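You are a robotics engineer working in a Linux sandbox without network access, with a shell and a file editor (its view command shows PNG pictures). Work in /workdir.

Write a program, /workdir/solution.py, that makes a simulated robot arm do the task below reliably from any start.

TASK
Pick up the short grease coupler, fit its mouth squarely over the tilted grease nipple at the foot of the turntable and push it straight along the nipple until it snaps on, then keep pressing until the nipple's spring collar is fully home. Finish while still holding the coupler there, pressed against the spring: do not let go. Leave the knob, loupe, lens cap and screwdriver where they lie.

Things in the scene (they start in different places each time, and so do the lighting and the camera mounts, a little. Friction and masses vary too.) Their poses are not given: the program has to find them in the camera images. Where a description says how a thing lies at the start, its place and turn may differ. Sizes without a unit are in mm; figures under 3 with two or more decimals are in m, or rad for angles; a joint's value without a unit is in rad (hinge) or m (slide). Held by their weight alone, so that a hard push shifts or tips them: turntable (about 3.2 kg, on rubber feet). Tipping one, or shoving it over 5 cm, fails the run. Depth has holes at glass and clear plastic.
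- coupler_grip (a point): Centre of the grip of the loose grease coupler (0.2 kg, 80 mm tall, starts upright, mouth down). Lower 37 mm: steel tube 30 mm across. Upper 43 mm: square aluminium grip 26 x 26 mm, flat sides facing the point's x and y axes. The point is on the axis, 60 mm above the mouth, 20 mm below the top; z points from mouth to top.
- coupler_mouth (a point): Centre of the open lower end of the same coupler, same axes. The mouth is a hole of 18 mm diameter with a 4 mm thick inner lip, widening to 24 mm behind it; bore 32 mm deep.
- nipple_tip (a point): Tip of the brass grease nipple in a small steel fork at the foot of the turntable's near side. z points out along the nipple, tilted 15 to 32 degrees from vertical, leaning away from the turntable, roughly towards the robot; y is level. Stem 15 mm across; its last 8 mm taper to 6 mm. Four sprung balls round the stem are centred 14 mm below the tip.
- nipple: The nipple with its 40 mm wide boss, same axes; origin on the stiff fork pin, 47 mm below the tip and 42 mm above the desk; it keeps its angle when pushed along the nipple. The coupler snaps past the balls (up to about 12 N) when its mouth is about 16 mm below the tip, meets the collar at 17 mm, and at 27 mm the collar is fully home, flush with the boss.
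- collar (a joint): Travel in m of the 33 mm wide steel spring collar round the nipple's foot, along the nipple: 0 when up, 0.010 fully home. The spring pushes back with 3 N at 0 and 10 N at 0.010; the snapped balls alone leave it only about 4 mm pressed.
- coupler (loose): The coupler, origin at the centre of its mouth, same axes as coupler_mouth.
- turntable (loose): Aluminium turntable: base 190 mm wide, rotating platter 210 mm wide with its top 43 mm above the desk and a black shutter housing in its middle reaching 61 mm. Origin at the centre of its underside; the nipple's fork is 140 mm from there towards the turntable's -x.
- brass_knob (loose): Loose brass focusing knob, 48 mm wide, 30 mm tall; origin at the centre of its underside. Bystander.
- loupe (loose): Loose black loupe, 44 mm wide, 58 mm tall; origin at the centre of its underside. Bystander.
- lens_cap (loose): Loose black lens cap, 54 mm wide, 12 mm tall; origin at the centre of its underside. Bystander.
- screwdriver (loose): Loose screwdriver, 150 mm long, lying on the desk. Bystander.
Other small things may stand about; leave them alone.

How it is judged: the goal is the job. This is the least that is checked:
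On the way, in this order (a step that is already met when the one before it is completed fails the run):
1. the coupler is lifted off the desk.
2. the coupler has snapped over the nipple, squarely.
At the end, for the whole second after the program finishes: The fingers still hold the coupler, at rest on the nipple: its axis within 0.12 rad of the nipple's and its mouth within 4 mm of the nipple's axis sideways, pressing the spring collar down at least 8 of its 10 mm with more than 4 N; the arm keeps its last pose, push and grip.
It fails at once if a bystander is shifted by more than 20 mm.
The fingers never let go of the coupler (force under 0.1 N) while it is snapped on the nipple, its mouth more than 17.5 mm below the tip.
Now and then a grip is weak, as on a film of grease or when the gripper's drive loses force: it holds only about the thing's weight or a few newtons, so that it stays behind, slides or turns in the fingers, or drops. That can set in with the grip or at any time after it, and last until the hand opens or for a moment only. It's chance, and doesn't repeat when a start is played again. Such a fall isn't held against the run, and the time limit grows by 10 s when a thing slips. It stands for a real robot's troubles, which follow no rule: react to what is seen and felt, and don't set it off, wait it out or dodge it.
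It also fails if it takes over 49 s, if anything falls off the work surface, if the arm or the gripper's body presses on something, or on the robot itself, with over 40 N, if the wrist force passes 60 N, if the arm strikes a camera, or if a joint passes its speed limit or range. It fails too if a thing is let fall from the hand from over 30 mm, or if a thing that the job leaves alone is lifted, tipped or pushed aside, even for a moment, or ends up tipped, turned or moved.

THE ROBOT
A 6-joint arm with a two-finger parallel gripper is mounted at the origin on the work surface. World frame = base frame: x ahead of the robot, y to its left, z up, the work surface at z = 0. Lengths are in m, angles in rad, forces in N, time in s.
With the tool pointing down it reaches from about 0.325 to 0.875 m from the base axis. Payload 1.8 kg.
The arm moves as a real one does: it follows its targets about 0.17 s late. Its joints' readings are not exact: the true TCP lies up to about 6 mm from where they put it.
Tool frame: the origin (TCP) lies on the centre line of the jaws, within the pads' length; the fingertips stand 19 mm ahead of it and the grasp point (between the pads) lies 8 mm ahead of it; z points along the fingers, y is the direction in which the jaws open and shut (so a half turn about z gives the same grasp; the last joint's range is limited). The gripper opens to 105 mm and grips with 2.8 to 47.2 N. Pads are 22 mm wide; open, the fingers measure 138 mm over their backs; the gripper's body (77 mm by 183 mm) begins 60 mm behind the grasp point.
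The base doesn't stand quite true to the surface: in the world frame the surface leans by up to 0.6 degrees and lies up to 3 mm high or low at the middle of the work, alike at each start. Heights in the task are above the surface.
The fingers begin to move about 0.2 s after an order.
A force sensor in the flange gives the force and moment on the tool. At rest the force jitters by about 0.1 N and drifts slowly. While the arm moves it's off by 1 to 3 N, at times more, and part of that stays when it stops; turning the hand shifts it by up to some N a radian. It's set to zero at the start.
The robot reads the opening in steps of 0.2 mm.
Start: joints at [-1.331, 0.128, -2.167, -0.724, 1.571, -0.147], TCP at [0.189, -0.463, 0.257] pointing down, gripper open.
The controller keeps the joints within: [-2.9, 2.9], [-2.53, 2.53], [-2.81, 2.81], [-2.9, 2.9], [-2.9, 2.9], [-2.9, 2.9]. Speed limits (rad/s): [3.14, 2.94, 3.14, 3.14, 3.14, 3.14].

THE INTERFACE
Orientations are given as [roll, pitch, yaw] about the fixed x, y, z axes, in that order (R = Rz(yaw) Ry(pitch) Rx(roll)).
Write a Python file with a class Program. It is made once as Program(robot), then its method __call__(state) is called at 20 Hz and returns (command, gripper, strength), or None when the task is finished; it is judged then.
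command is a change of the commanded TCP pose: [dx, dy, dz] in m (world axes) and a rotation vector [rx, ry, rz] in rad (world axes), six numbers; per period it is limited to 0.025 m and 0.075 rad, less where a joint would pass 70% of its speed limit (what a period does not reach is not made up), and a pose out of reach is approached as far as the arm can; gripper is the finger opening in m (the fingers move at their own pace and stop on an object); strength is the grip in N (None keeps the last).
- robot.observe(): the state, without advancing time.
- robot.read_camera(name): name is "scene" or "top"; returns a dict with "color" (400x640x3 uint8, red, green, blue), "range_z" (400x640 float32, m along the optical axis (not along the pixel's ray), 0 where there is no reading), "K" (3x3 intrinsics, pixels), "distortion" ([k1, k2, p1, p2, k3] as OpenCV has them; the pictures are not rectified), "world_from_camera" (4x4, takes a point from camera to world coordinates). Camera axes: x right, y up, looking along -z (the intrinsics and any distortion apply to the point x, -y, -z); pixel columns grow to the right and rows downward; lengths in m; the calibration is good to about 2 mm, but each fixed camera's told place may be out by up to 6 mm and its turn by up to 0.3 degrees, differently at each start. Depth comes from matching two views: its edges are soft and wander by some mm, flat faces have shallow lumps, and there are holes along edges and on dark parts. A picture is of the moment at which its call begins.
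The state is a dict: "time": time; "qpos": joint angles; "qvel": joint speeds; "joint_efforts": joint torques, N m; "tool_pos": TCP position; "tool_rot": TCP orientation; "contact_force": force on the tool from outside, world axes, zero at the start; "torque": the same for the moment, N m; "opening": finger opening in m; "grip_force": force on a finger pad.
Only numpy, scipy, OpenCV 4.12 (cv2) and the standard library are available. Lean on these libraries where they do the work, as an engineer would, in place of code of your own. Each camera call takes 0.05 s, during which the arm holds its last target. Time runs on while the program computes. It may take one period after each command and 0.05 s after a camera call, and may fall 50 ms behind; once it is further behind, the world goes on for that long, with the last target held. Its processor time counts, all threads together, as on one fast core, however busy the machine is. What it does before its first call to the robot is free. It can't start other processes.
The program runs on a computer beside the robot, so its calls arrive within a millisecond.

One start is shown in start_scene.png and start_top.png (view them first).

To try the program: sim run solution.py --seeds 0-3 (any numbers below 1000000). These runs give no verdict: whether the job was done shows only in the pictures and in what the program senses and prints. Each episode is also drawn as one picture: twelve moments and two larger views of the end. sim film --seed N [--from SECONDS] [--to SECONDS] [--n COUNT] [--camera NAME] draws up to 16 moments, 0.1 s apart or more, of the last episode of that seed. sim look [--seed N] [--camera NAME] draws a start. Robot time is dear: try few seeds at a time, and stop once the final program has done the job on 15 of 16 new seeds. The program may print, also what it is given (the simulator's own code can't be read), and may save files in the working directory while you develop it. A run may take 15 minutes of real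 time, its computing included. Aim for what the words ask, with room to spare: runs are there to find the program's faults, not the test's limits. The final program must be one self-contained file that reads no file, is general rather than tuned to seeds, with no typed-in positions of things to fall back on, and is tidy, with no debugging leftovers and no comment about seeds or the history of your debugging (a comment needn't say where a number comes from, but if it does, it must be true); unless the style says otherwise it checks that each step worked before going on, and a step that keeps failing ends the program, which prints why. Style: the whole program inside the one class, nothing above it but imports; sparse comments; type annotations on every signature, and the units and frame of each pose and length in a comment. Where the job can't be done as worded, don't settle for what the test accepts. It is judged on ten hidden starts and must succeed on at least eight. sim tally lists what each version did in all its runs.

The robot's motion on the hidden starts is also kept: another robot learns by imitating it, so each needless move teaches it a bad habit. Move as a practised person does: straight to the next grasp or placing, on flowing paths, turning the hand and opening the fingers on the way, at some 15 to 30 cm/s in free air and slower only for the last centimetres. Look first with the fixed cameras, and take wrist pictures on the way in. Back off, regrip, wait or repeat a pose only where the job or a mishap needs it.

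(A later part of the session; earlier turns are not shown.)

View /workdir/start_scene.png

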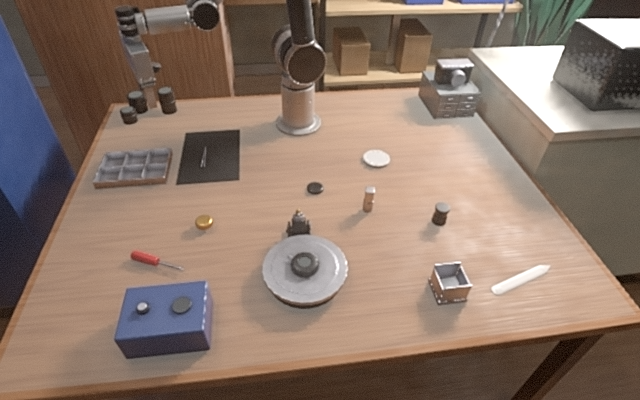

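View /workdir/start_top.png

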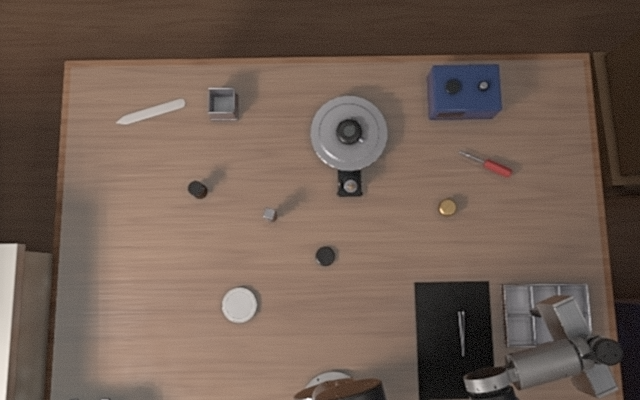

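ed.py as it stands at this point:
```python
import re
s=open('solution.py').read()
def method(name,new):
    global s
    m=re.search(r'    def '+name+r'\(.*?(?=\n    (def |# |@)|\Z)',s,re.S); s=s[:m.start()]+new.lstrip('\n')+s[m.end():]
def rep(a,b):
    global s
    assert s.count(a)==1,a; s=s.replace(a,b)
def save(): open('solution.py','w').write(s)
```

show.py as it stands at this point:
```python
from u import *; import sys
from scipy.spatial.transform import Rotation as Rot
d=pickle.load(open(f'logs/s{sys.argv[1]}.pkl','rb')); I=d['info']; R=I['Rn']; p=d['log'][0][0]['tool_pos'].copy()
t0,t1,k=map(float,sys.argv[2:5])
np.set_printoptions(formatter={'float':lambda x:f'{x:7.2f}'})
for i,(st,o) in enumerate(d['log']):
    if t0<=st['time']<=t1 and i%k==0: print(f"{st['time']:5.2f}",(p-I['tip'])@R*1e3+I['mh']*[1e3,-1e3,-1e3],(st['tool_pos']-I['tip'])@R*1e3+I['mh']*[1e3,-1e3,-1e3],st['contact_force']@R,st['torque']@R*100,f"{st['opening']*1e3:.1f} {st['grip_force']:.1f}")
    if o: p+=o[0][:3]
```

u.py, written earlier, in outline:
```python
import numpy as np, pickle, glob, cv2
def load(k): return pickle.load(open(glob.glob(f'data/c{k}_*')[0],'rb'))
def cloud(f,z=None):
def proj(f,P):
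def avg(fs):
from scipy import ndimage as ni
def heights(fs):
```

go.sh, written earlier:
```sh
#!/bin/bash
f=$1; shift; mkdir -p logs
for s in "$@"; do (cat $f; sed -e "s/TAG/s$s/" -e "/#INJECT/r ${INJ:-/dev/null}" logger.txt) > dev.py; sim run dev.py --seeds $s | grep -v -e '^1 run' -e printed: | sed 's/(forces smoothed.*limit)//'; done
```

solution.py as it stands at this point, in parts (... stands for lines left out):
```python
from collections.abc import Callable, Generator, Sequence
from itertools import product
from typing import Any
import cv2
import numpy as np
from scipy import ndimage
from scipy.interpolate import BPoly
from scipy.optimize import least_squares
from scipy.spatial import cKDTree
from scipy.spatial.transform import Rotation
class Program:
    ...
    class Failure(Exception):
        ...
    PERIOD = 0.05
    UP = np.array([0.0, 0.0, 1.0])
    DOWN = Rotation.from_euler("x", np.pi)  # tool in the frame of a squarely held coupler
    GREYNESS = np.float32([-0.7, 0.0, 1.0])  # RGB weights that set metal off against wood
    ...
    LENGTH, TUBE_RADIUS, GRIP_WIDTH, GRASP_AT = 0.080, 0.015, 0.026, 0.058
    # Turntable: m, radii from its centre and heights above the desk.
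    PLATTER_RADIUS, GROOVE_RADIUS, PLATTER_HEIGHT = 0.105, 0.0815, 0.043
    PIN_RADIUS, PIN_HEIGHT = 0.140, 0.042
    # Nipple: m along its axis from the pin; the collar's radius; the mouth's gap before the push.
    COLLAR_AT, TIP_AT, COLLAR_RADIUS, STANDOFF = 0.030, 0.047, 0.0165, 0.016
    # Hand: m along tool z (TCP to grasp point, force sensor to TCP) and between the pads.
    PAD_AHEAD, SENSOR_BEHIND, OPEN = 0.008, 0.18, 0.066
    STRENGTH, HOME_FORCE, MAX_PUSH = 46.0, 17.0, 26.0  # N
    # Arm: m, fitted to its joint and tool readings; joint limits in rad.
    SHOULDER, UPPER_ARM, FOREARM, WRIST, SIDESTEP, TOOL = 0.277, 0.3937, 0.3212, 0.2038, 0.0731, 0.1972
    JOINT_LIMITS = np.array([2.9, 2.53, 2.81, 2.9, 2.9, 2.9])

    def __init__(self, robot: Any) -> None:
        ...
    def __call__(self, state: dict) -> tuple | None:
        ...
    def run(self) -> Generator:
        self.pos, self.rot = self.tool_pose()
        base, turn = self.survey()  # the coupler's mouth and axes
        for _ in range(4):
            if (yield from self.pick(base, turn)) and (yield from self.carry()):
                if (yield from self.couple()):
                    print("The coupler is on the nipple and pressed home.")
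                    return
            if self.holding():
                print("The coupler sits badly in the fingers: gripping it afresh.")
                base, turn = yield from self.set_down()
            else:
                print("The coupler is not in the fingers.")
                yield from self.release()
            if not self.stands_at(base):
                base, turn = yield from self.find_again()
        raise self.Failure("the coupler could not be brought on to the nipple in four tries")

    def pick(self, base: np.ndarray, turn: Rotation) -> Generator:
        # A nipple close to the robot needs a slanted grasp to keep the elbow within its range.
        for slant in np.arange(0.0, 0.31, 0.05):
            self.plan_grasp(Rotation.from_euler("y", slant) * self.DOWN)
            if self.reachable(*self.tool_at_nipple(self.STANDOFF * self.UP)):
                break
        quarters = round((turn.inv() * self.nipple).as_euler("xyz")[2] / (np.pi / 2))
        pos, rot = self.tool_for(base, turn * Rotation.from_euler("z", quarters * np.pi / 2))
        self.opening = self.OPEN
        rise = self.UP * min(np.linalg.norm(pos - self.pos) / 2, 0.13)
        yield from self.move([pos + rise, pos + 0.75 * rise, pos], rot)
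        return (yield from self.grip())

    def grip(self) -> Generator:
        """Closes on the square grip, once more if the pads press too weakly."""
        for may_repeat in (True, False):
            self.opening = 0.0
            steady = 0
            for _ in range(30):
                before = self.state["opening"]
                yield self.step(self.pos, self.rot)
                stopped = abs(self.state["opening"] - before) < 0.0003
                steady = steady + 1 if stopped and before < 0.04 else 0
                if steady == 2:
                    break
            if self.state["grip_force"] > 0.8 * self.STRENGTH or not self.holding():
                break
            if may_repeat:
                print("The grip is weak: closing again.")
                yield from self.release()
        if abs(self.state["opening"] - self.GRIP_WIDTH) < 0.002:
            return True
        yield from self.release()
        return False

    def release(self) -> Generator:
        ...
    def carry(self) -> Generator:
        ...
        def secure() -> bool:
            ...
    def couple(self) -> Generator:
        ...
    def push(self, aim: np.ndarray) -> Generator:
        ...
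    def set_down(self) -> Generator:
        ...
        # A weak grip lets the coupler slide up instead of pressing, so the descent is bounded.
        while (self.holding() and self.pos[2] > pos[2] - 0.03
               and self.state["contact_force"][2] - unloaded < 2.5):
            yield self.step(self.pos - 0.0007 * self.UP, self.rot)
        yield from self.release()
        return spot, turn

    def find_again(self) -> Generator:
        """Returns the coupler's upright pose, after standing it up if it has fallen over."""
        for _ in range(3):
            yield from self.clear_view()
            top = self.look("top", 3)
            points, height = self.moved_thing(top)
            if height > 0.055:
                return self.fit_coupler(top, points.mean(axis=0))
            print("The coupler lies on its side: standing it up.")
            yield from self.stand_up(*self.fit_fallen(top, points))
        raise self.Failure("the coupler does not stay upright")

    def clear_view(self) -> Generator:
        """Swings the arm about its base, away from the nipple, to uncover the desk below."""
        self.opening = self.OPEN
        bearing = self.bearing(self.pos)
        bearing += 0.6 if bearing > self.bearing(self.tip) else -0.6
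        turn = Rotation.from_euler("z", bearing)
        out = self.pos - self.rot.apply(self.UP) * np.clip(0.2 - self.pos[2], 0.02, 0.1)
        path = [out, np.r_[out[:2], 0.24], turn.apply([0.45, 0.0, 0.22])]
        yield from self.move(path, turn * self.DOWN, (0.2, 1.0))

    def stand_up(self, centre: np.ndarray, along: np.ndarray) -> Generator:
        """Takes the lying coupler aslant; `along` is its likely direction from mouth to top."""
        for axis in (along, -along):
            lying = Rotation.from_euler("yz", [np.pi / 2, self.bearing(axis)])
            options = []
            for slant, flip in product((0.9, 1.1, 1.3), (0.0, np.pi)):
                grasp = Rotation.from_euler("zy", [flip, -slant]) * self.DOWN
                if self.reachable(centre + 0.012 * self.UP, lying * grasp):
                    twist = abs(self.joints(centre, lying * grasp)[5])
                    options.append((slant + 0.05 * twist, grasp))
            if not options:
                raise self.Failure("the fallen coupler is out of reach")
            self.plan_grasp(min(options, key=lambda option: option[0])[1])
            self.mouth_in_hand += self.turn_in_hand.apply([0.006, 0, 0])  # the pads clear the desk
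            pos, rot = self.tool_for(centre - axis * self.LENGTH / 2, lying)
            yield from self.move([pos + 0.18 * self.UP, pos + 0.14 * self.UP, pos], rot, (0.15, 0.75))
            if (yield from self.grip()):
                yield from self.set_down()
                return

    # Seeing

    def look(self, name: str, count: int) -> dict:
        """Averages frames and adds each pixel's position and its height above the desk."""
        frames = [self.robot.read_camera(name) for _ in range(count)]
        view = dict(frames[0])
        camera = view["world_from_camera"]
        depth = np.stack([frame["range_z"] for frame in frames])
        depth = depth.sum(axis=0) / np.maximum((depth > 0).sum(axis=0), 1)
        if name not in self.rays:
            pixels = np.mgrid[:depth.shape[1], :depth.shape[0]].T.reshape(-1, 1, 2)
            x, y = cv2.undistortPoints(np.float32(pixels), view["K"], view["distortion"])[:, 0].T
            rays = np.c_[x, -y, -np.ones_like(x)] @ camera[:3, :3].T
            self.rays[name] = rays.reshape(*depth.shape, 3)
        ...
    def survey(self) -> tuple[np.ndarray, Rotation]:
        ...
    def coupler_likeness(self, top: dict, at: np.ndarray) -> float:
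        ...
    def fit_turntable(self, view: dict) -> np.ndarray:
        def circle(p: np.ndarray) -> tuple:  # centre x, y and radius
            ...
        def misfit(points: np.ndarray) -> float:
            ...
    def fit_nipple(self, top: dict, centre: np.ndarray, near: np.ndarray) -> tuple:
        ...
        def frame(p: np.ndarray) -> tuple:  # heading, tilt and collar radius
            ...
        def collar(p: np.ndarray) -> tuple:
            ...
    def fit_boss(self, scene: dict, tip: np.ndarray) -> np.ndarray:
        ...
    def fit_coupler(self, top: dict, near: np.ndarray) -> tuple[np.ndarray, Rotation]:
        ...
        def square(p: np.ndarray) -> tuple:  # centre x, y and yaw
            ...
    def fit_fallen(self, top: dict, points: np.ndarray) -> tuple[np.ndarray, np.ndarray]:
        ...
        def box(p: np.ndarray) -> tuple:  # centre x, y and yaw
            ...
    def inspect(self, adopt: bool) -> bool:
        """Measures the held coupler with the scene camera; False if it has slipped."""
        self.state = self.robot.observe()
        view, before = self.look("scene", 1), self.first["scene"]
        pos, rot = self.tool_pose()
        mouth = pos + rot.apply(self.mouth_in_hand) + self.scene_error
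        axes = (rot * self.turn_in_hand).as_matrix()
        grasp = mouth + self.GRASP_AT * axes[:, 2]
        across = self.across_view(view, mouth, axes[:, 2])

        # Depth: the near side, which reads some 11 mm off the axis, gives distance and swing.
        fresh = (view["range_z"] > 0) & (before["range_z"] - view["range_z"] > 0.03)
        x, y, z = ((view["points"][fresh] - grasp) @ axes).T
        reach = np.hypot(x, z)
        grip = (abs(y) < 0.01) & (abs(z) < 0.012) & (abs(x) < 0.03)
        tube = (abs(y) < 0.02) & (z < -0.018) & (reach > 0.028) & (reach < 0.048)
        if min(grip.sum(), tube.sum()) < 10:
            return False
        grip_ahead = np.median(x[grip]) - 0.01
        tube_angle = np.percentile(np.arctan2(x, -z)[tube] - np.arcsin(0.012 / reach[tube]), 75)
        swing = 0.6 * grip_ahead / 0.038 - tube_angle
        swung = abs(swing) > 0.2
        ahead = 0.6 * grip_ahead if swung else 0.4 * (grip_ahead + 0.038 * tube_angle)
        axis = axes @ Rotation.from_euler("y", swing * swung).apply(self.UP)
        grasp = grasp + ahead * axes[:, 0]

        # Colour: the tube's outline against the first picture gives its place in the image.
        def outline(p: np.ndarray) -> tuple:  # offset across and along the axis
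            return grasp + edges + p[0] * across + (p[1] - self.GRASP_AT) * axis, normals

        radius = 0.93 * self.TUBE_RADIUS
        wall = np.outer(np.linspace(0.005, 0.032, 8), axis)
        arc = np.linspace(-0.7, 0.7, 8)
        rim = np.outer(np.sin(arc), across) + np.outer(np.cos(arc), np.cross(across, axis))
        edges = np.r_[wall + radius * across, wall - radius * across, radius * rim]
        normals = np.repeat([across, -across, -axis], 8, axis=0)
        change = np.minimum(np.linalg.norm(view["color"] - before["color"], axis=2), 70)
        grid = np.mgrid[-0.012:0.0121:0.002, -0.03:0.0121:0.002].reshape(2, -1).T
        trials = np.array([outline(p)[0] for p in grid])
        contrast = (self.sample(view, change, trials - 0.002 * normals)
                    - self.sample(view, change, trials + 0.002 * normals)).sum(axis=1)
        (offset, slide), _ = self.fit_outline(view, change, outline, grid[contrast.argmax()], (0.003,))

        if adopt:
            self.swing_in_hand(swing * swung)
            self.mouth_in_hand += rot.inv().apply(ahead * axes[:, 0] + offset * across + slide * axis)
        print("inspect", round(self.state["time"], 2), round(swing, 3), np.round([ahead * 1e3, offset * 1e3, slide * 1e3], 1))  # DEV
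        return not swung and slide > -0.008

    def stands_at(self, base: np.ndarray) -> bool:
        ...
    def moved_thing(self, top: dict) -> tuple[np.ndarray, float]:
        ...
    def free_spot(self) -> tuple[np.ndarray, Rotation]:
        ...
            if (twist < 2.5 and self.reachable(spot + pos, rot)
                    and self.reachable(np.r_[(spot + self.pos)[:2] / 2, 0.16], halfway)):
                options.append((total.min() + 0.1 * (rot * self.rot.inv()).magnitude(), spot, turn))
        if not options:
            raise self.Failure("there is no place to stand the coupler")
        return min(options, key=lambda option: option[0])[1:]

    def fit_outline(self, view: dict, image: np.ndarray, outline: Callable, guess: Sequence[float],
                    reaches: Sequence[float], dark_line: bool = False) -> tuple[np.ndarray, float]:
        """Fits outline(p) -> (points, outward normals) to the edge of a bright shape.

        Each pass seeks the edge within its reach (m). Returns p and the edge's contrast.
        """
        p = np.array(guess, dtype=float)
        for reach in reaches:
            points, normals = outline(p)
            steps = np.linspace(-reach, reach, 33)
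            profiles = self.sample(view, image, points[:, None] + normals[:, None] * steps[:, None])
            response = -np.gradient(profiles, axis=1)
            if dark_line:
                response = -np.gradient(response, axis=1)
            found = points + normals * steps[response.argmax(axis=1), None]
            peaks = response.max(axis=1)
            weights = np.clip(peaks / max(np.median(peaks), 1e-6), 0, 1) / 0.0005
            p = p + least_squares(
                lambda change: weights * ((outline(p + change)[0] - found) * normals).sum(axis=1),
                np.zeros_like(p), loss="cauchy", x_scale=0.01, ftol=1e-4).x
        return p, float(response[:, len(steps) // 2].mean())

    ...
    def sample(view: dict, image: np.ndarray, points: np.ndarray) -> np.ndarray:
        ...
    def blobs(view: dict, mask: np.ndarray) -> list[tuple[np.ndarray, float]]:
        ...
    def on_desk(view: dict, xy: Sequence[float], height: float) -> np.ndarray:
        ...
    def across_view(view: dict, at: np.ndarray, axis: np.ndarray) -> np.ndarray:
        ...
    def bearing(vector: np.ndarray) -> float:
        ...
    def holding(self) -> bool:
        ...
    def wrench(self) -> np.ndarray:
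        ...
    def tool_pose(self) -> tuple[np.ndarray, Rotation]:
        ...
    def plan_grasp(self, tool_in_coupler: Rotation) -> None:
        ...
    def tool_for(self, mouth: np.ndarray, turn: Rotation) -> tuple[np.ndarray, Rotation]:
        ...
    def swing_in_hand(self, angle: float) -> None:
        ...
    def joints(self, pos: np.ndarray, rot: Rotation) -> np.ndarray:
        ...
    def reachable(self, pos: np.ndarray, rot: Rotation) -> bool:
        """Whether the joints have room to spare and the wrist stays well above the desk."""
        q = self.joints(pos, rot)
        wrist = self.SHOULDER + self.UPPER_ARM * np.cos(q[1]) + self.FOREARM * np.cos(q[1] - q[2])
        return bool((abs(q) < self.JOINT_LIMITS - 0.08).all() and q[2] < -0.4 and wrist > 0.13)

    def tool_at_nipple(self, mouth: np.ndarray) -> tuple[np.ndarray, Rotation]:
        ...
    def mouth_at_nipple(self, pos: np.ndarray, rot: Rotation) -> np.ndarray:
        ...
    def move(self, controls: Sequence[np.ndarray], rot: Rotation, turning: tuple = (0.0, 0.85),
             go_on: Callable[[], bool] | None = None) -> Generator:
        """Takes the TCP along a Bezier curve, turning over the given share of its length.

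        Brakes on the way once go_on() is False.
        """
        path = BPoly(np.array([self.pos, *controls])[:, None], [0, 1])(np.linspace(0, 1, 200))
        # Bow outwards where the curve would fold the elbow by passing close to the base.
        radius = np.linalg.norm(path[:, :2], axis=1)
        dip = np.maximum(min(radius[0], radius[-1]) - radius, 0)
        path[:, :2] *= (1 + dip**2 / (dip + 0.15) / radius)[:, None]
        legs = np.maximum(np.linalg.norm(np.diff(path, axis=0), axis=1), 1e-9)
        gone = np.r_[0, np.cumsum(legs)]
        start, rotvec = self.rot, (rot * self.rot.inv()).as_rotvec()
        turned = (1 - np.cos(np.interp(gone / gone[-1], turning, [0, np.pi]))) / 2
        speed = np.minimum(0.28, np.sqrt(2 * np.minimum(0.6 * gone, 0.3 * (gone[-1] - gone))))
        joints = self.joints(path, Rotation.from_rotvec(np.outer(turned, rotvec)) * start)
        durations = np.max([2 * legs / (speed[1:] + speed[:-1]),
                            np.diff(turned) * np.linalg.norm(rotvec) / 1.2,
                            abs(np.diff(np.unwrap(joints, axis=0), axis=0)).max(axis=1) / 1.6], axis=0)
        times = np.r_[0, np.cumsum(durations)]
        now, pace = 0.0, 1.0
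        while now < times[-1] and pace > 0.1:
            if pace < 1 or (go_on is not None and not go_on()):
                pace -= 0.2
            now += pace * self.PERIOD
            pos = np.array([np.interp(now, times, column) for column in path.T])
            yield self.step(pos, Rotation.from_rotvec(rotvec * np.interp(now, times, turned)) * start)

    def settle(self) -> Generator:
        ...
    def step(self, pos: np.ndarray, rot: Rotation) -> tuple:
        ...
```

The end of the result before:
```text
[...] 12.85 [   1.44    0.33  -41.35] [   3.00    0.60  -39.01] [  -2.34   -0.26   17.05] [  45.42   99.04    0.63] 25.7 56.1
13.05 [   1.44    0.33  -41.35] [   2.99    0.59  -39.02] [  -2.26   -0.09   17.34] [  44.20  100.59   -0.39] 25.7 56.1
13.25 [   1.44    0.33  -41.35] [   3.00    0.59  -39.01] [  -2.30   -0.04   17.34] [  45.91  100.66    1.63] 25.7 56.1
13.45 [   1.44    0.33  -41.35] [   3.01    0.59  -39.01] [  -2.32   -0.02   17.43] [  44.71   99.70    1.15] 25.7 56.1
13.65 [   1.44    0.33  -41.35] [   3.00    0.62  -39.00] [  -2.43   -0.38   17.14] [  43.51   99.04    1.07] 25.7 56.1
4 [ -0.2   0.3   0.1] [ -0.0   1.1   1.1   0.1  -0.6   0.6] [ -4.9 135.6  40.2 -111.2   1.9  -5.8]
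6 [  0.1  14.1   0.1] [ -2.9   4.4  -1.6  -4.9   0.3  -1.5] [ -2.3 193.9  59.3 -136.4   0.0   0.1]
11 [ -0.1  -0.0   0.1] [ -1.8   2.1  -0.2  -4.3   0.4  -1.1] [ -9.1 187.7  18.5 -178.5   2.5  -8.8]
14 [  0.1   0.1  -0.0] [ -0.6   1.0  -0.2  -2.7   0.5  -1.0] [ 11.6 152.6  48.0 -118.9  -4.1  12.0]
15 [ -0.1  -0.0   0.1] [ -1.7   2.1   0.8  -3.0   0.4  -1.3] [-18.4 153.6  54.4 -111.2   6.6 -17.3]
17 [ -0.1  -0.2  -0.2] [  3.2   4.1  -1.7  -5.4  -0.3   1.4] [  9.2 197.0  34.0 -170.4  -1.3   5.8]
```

```bash
cd /workdir; cat > e3.py <<'E'
from ed import *
import ed
method('stand_up','''
    def stand_up(self, centre: np.ndarray, along: np.ndarray) -> Generator:
        """Takes the lying coupler aslant; `along` is its likely direction from mouth to top."""
        for axis in (along, -along):
            lying = Rotation.from_euler("yz", [np.pi / 2, self.bearing(axis)])
            mouth = centre - axis * self.LENGTH / 2
            options = []
            for slant, flip in product((0.9, 1.1, 1.3), (0.0, np.pi)):
                grasp = Rotation.from_euler("zy", [flip, -slant]) * self.DOWN
                self.plan_grasp(grasp, -0.006)
                pos, rot = self.tool_for(mouth, lying)
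                if (self.reachable(pos, rot) and self.reachable(pos + 0.12 * self.UP, rot)
                        and self.room_for_hand(pos, rot)):
                    options.append((slant + 0.05 * abs(self.joints(pos, rot)[5]), grasp))
            if not options:
                continue
            self.plan_grasp(min(options, key=lambda option: option[0])[1], -0.006)
            pos, rot = self.tool_for(mouth, lying)
            self.opening = self.NARROW
            yield from self.move([pos + 0.18 * self.UP, pos + 0.12 * self.UP], rot)
            yield from self.settle()
            unloaded = self.state["contact_force"][2]
            yield from self.move([pos], rot, top_speed=0.07,
                                 go_on=lambda: self.state["contact_force"][2] - unloaded < 6.0)
            if self.pos[2] < pos[2] + 0.004 and (yield from self.grip(self.NARROW)):
                return (yield from self.set_down())
            yield from self.move([pos + 0.13 * self.UP], rot)
        raise self.Failure("the fallen coupler cannot be gripped where it lies")
''')
method('find_again','''
    def find_again(self) -> Generator:
        """Returns the coupler's upright pose, after standing it up if it has fallen over."""
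        for _ in range(3):
            yield from self.clear_view()
            top = self.look("top", 3)
            points, height = self.moved_thing(top)
            if height > 0.06:
                return self.fit_coupler(top, points.mean(axis=0))
            print("The coupler lies on its side: standing it up.")
            yield from self.stand_up(*self.fit_fallen(top, points))
        raise self.Failure("the coupler does not stay upright")
''')
rep('''                return (yield from self.set_down())
''','''                yield from self.set_down()
                return
''')
method('plan_grasp','''
    def plan_grasp(self, tool_in_coupler: Rotation, off_axis: float = 0.0) -> None:
        """Puts the pads on the grip, off_axis (m) along the coupler's x."""
        self.turn_in_hand = tool_in_coupler.inv()
        grasp = self.turn_in_hand.apply([off_axis, 0.0, self.GRASP_AT])
        self.mouth_in_hand = self.PAD_AHEAD * self.UP - grasp
''')
rep('''    def fit_outline(''','''    def room_for_hand(self, pos: np.ndarray, rot: Rotation) -> bool:
        """Whether the narrowly opened hand can come straight down to this TCP pose."""
        top = self.first["top"]
        things = top["points"][(top["height"] > 0.012) & (top["height"] < 0.12)] + self.shift - pos
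        columns = np.concatenate([things - depth * self.UP for depth in np.arange(0, 0.09, 0.015)])
        x, y, z = rot.inv().apply(columns).T
        fingers = (abs(x) < 0.013) & (abs(y) < self.NARROW / 2 + 0.017) & (abs(z + 0.02) < 0.038)
        body = (abs(x) < 0.041) & (abs(y) < 0.094) & (abs(z + 0.13) < 0.08)
        return (fingers | body).sum() < 5

    def fit_outline(''')
rep("def grip(self)","def grip(self, reopen: float)")
rep("return (yield from self.grip())","return (yield from self.grip(self.OPEN))")
rep('''closing again.")
                yield from self.release()''','''closing again.")
                yield from self.release(self.NARROW)''')
rep('''        yield from self.release()
        return False''','''        yield from self.release(reopen)
        return False''')
ed.s=ed.s.replace("self.release()","self.release(self.OPEN)")
method('release','''
    def release(self, opening: float) -> Generator:
        self.opening = opening
        for _ in range(30):
            yield self.step(self.pos, self.rot)
            if self.state["opening"] > opening - 0.005:
                return
        raise self.Failure("the fingers do not open")
''')
rep("SENSOR_BEHIND, OPEN = 0.008, 0.18, 0.066","SENSOR_BEHIND, OPEN, NARROW = 0.008, 0.18, 0.066, 0.048")
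rep("| None = None) -> Generator:","| None = None, top_speed: float = 0.28) -> Generator:")
rep("np.minimum(0.28,","np.minimum(top_speed,")
rep("self.JOINT_LIMITS - 0.08","self.JOINT_LIMITS - 0.05")
rep("swung = abs(swing) > 0.2","swung = abs(swing) > (0.22 if adopt else 0.4)")
rep('''            self.mouth_in_hand += rot.inv().apply(ahead * axes[:, 0] + offset * across + slide * axis)
''','''            # The picture is little surer than the planned grasp, so the two are blended.
            correction = ahead * axes[:, 0] + 0.65 * offset * across + slide * axis
            self.mouth_in_hand += rot.inv().apply(correction)
''')
rep("slide > -0.008","slide > -0.011")
save()
E
python3 e3.py
cat > drop2.txt <<'E'
    def tamper(s,o):
        if not hasattr(s,'_t') and s.state['grip_force']>40 and s.state['tool_pos'][2]>.125: s._t=s.state['time']
        if hasattr(s,'_t') and s.state['time']<s._t+.3: return o[0],.032,o[2]
        return o
E
for a in 0.13 -0.33; do cat > swing$a.txt <<E
    def move(s,c,rot,*a,**k):
        if not hasattr(s,'_t'):
            s._t=1; rot=rot*Rotation.from_euler('y',$a)
        yield from super().move(c,rot,*a,**k)
E
done
INJ=drop2.txt ./go.sh solution.py 3 4; INJ=swing0.13.txt ./go.sh solution.py 19; INJ=swing-0.33.txt ./go.sh solution.py 20
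```

```text
seed 3: ran (43.2 s, 0.1 s of it while the program computed)
  peaks : {'wrist_N': 7.15, 'joint_speed': 0.47}
    The coupler is not in the fingers.
    The coupler lies on its side: standing it up.
    The coupler is not in the fingers.
    The coupler is not in the fingers.
    The coupler is not in the fingers.
    Giving up: the coupler could not be brought on to the nipple in four tries.
    nip [0.495 0.025 0.091] [-16.    4.1] endF [-3.1 -0.4  1. ] [-2.3 -0.8  0.4] min 0.2 weak [(6.35, 0)] [(38.3, 0)] roterr [ 4.9 15.7 35.6] qmax [1.33 0.95 2.81 1.99 2.19 1.96]
seed 3 drawn, picture: /workdir/pics/film_29_3.png
seed 4: ran (41.42 s, 0.07 s of it while the program computed)
  peaks : {'wrist_N': 9.03, 'joint_speed': 0.41}
    The coupler is not in the fingers.
    The coupler lies on its side: standing it up.
    The coupler is not in the fingers.
    The coupler is not in the fingers.
    The coupler is not in the fingers.
    Giving up: the coupler could not be brought on to the nipple in four tries.
    nip [0.613 0.103 0.09 ] [-22.9 -21.9] endF [ 2.  -0.9 -1. ] [ 2.  -0.3 -1. ] min -1.1 weak [(4.07, 0)] [(36.32, 0)] roterr [-1.5 24.4 -7.9] qmax [1.33 0.88 2.81 1.85 2.46 1.93]
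seed 4 drawn, picture: /workdir/pics/film_30_4.png
seed 19: ran (13.68 s, 0.13 s of it while the program computed)
  peaks : {'wrist_N': 24.86, 'joint_speed': 0.29}
    inspect 7.33 0.187 [-2.7  6.2 -1.2]
    inspect 8.23 0.073 [-0.9  3.9 -0.4]
    push 11.33 True [ 9.  -1.9] mouth [  5.2  -0.2 -23.3]
    The coupler is on the nipple and pressed home.
    nip [0.494 0.028 0.086] [-20.4 -22.4] endF [-7.1 -1.6 26.5] [-7.  -1.6 26.6] min 26.2 weak [] [] roterr [ 0.1 -0.4 -0.1] qmax [1.33 0.88 2.58 2.13 1.57 1.26]
seed 19 drawn, picture: /workdir/pics/film_31_19.png
seed 20: ran (18.39 s, 0.09 s of it while the program computed)
  peaks : {'wrist_N': 24.23, 'joint_speed': 0.51}
    inspect 4.64 -0.442 [-0.1 -5.  -5.9]
    inspect 5.09 -0.431 [ 1.5 -5.6 -8.8]
    The coupler sits badly in the fingers: gripping it afresh.
    inspect 11.44 0.033 [-4.6 -4.  -0.2]
    inspect 12.39 0.076 [-3.4 -4.5 -2.3]
    push 16.04 True [ 7.8 -3.5] mouth [  0.4  -0.4 -26.7]
    The coupler is on the nipple and pressed home.
    nip [ 0.51  -0.003  0.096] [-19.2   0.8] endF [-5.5  1.1 25.2] [-5.8  1.1 24.7] min 24.6 weak [(9.04, 0)] [(9.04, 0)] roterr [-0.1 -0.6  0. ] qmax [1.33 0.71 2.56 1.98 1.67 0.33]
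seed 20 drawn, picture: /workdir/pics/film_32_20.png
```

View /workdir/pics/film_30_4.png

```bash
cd /workdir; python3 show.py 19 8.6 11.5 3; cat > f.py <<'E'
from u import *; from solution import *; import sys
class Fake:
    def __init__(s,d): s.d=d
    def read_camera(s,n): return s.d[n].pop(0)
rows=[]
for k in map(int,sys.argv[1:]):
    d=pickle.load(open(f'logs/s{k}.pkl','rb')); r=[]
    p=Program(Fake({c:[f for n,s,f in d['pics'] if n==c] for c in ('top','scene')})); p.survey()
    for i in range(2):
        t=p.look('top',3); pts,h=p.moved_thing(t); print(k,len(pts),pts.mean(0),h); im=t['color'][...,::-1].astype('u1').copy()
        cv2.circle(im,tuple(map(int,proj(t,pts.mean(0))[0])),25,(0,0,255)); r.append(cv2.resize(im,None,fx=1.5,fy=1.5))
    rows.append(np.hstack(r))
    for s,o in d['log'][100:480:14]: print(round(s['time'],1),s['qpos'].round(2),s['tool_pos'].round(3),round(s['opening'],3))
cv2.imwrite('o.png',np.vstack(rows))
E
python3 f.py 3 4
```

View /workdir/o.png

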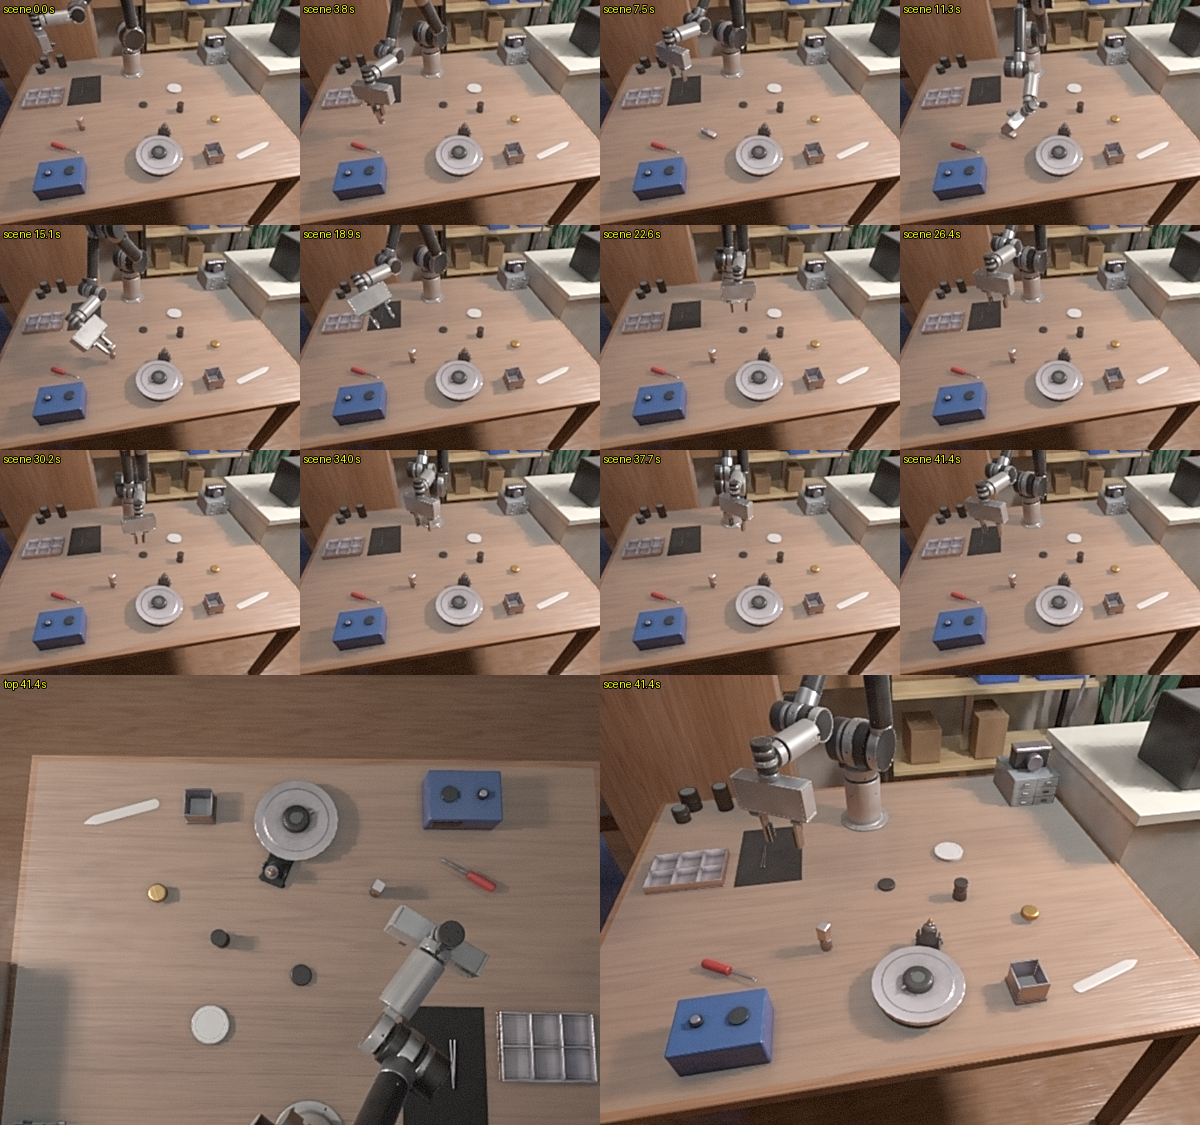

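```text
 8.73 [  -1.41    0.19    4.60] [  -3.51   -1.25    8.39] [  -1.50   -0.38   -2.68] [  -0.13   40.42    0.24] 25.7 45.8
 8.88 [  -0.01    0.91    1.83] [  -3.17   -0.95    4.71] [  -2.06   -0.22   -2.24] [   1.08   41.29    0.74] 25.7 45.8
 9.03 [  -1.91    0.14   -0.35] [  -0.71   -0.01    2.77] [  -2.18   -0.34   -1.99] [   1.74   37.30    0.66] 25.7 45.8
 9.18 [  -2.16    0.09   -2.30] [  -0.96   -0.23    0.81] [  -0.49   -0.28   -1.08] [   2.79   -2.47    2.55] 25.7 45.8
 9.33 [  -1.59    0.12   -4.25] [  -0.55   -0.27   -0.95] [   1.21   -0.29    0.71] [   0.83  -46.55    1.35] 25.7 45.8
 9.48 [  -0.80    0.16   -6.20] [   0.17   -0.24   -2.69] [   2.74    0.27    1.68] [   8.34  -76.86    0.79] 25.7 45.8
 9.63 [   0.39    0.19   -8.15] [   0.97   -0.09   -4.61] [   5.12    1.04    0.58] [  20.91 -123.22    0.62] 25.7 45.8
 9.78 [   1.79    0.39  -10.10] [   1.72   -0.07   -6.91] [   1.93    0.07    5.07] [   4.49  -58.21    0.44] 25.7 45.8
 9.93 [   2.04    0.33  -12.05] [   2.37    0.10   -8.84] [   2.07    0.72    5.72] [  12.04  -59.11    0.94] 25.7 45.8
10.08 [   1.79    0.47  -13.98] [   3.18    0.22  -10.50] [   1.46   -0.17    4.28] [   0.37  -36.32    0.32] 25.7 45.8
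10.23 [   1.58    0.18  -15.92] [   2.60    0.29  -13.02] [   1.64   -1.24    4.39] [  -8.30  -50.91    1.62] 25.7 45.8
10.38 [   1.92    0.45  -17.87] [   1.65   -0.24  -15.98] [   1.02    1.19   -0.79] [  46.63  -27.25    1.33] 25.7 45.8
10.53 [   2.01    0.68  -19.82] [   1.48   -0.43  -18.10] [  -3.12    1.51    2.63] [  28.43   61.22    2.75] 25.7 45.8
10.68 [   1.21    0.66  -21.76] [   2.33   -0.41  -19.08] [  -3.66   -0.15    4.02] [  -4.01   73.01    0.74] 25.7 45.8
10.83 [   1.06    0.74  -23.70] [   2.62   -0.44  -20.56] [  -3.38    0.74    5.76] [  14.41   58.57    1.97] 25.7 45.8
10.98 [   1.11    0.82  -25.20] [   2.37   -0.43  -22.91] [  -3.13   -0.03    8.82] [  11.78   51.19    1.88] 25.7 45.8
11.13 [   1.09    0.78  -25.58] [   2.61   -0.37  -23.21] [  -7.49   -1.82   21.58] [ -31.42  148.79   -0.76] 25.7 45.8
11.28 [   1.09    0.78  -25.58] [   2.80   -0.30  -23.25] [  -8.35   -1.87   23.75] [ -38.08  161.50   -1.79] 25.7 45.8
11.43 [   1.09    0.78  -25.58] [   2.79   -0.29  -23.26] [  -8.57   -1.90   23.46] [ -38.82  165.32   -1.32] 25.7 45.8
3 245 [0.5777 0.2882 0.0262] 0.029856566721393422
3 9 [0.3362 0.0323 1.4373] 0.08028441408496266
5.3 [ 0.58  0.89 -1.63 -0.95  1.57  1.19] [0.543 0.444 0.068] 0.026
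6.0 [ 0.58  0.77 -1.65 -0.85  1.57  1.17] [0.541 0.439 0.125] 0.026
6.8 [ 0.38  0.43 -2.1  -1.08  1.51  0.68] [0.51  0.269 0.198] 0.011
7.5 [ 0.25  0.39 -2.3  -1.31  1.51  0.36] [0.496 0.192 0.2  ] 0.012
8.2 [ 0.26  0.33 -2.31 -1.27  1.52  0.38] [0.489 0.192 0.216] 0.066
8.9 [ 0.52  0.14 -2.41 -1.1   1.53  0.18] [0.368 0.284 0.231] 0.066
9.6 [ 0.75  0.09 -2.38 -0.91  1.57 -0.18] [0.271 0.355 0.222] 0.066
10.4 [ 0.73  0.13 -2.32 -0.85  1.59 -0.17] [0.288 0.362 0.22 ] 0.048
11.2 [ 0.46  0.25 -2.06 -0.54  1.83  0.29] [0.388 0.332 0.213] 0.048
11.8 [ 0.27  0.39 -1.93 -0.46  2.09  0.87] [0.468 0.307 0.202] 0.048
12.6 [ 0.15  0.62 -1.71 -0.47  2.19  1.1 ] [0.578 0.275 0.163] 0.048
13.2 [ 0.14  0.67 -1.7  -0.52  2.18  1.1 ] [0.589 0.272 0.143] 0.048
13.9 [ 0.14  0.77 -1.72 -0.63  2.18  1.1 ] [0.586 0.271 0.091] 0.048
14.7 [ 0.14  0.87 -1.72 -0.74  2.18  1.1 ] [0.585 0.271 0.041] 0.048
15.3 [ 0.14  0.9  -1.72 -0.76  2.18  1.1 ] [0.585 0.271 0.029] 0.026
16.1 [ 0.18  0.7  -1.75 -0.72  2.01  1.19] [0.592 0.266 0.119] 0.026
16.8 [ 0.47  0.6  -1.8  -0.85  1.21  1.52] [0.575 0.295 0.183] 0.026
17.4 [ 0.68  0.82 -1.72 -0.76  0.69  1.83] [0.549 0.345 0.116] 0.026
18.1 [ 0.69  0.9  -1.71 -0.83  0.69  1.84] [0.547 0.351 0.081] 0.026
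18.9 [ 0.69  0.92 -1.71 -0.85  0.69  1.84] [0.546 0.351 0.07 ] 0.026
19.6 [ 0.69  0.94 -1.7  -0.87  0.68  1.84] [0.547 0.351 0.061] 0.026
20.2 [ 0.7   0.94 -1.7  -0.84  0.69  1.86] [0.541 0.354 0.057] 0.066
20.9 [ 0.85  0.64 -1.78 -0.63  0.75  1.74] [0.462 0.414 0.176] 0.066
21.6 [ 0.9   0.45 -2.15 -1.12  1.02  0.84] [0.368 0.418 0.211] 0.066
22.4 [ 0.91  0.24 -2.29 -1.07  1.4   0.09] [0.278 0.42  0.224] 0.066
23.1 [ 1.    0.11 -2.36 -0.9   1.57 -0.17] [0.181 0.415 0.222] 0.066
23.9 [ 0.83 -0.02 -2.52 -0.93  1.57 -0.24] [0.207 0.335 0.215] 0.066
24.6 [ 0.28 -0.15 -2.73 -1.02  1.57 -0.16] [0.286 0.158 0.199] 0.066
4 257 [ 0.5744 -0.1767  0.0257] 0.02973425423418363
4 3 [0.3128 0.019  1.4346] 0.07831609577594446
5.3 [-0.25  0.46 -2.25 -1.4   1.53  0.15] [ 0.555 -0.073  0.2  ] 0.04
6.1 [-0.3   0.36 -2.31 -1.36  1.55  0.09] [ 0.53  -0.091  0.224] 0.066
6.8 [-0.68  0.13 -2.4  -1.03  1.58 -0.05] [ 0.399 -0.226  0.223] 0.066
7.6 [-0.89  0.1  -2.37 -0.9   1.57 -0.16] [ 0.336 -0.3    0.221] 0.066
8.3 [-0.68  0.18 -2.19 -0.71  1.45 -0.27] [ 0.404 -0.265  0.22 ] 0.048
9.0 [-0.42  0.35 -1.93 -0.45  1.15 -0.74] [ 0.48  -0.223  0.213] 0.048
9.7 [-0.22  0.58 -1.69 -0.36  0.98 -1.  ] [ 0.578 -0.169  0.179] 0.048
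10.4 [-0.21  0.65 -1.66 -0.4   0.99 -0.99] [ 0.591 -0.161  0.151] 0.048
11.1 [-0.21  0.74 -1.69 -0.52  0.99 -0.99] [ 0.589 -0.161  0.1  ] 0.048
11.8 [-0.21  0.84 -1.7  -0.62  0.99 -0.99] [ 0.589 -0.16   0.051] 0.048
12.5 [-0.21  0.87 -1.7  -0.66  0.99 -0.99] [ 0.588 -0.16   0.034] 0.026
13.2 [-0.24  0.7  -1.77 -0.66  1.13 -1.1 ] [ 0.591 -0.153  0.107] 0.026
13.9 [-0.49  0.53 -1.97 -0.92  1.91 -1.48] [ 0.588 -0.155  0.17 ] 0.026
14.6 [-0.66  0.72 -2.03 -1.    2.45 -1.8 ] [ 0.581 -0.166  0.117] 0.026
15.3 [-0.67  0.8  -2.03 -1.08  2.46 -1.81] [ 0.578 -0.171  0.085] 0.026
16.0 [-0.67  0.83 -2.03 -1.1   2.46 -1.81] [ 0.578 -0.17   0.074] 0.026
16.7 [-0.67  0.86 -2.02 -1.12  2.46 -1.81] [ 0.579 -0.171  0.065] 0.026
17.4 [-0.67  0.88 -2.01 -1.14  2.46 -1.81] [ 0.58  -0.172  0.059] 0.03
18.1 [-0.72  0.8  -2.01 -1.    2.45 -1.88] [ 0.565 -0.193  0.078] 0.066
18.8 [-0.88  0.43 -2.2  -0.97  2.29 -1.43] [ 0.484 -0.263  0.19 ] 0.066
19.5 [-0.91  0.26 -2.34 -1.13  1.92 -0.64] [ 0.408 -0.3    0.219] 0.066
20.2 [-1.    0.12 -2.35 -0.91  1.59 -0.15] [ 0.308 -0.341  0.222] 0.066
21.1 [-1.02  0.06 -2.42 -0.91  1.57 -0.14] [ 0.284 -0.322  0.218] 0.066
21.8 [-0.66 -0.16 -2.7  -0.97  1.57 -0.26] [ 0.302 -0.14   0.204] 0.066
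22.5 [-0.2   0.19 -2.81 -1.43  1.57 -0.17] [0.33  0.008 0.148] 0.066
23.2 [-0.16  0.62 -2.81 -1.84  1.57 -0.13] [0.344 0.017 0.089] 0.066
23.9 [-0.16  0.63 -2.81 -1.85  1.57 -0.13] [0.343 0.018 0.087] 0.0
24.6 [-0.16  0.63 -2.81 -1.85  1.57 -0.13] [0.343 0.018 0.087] 0.066
```

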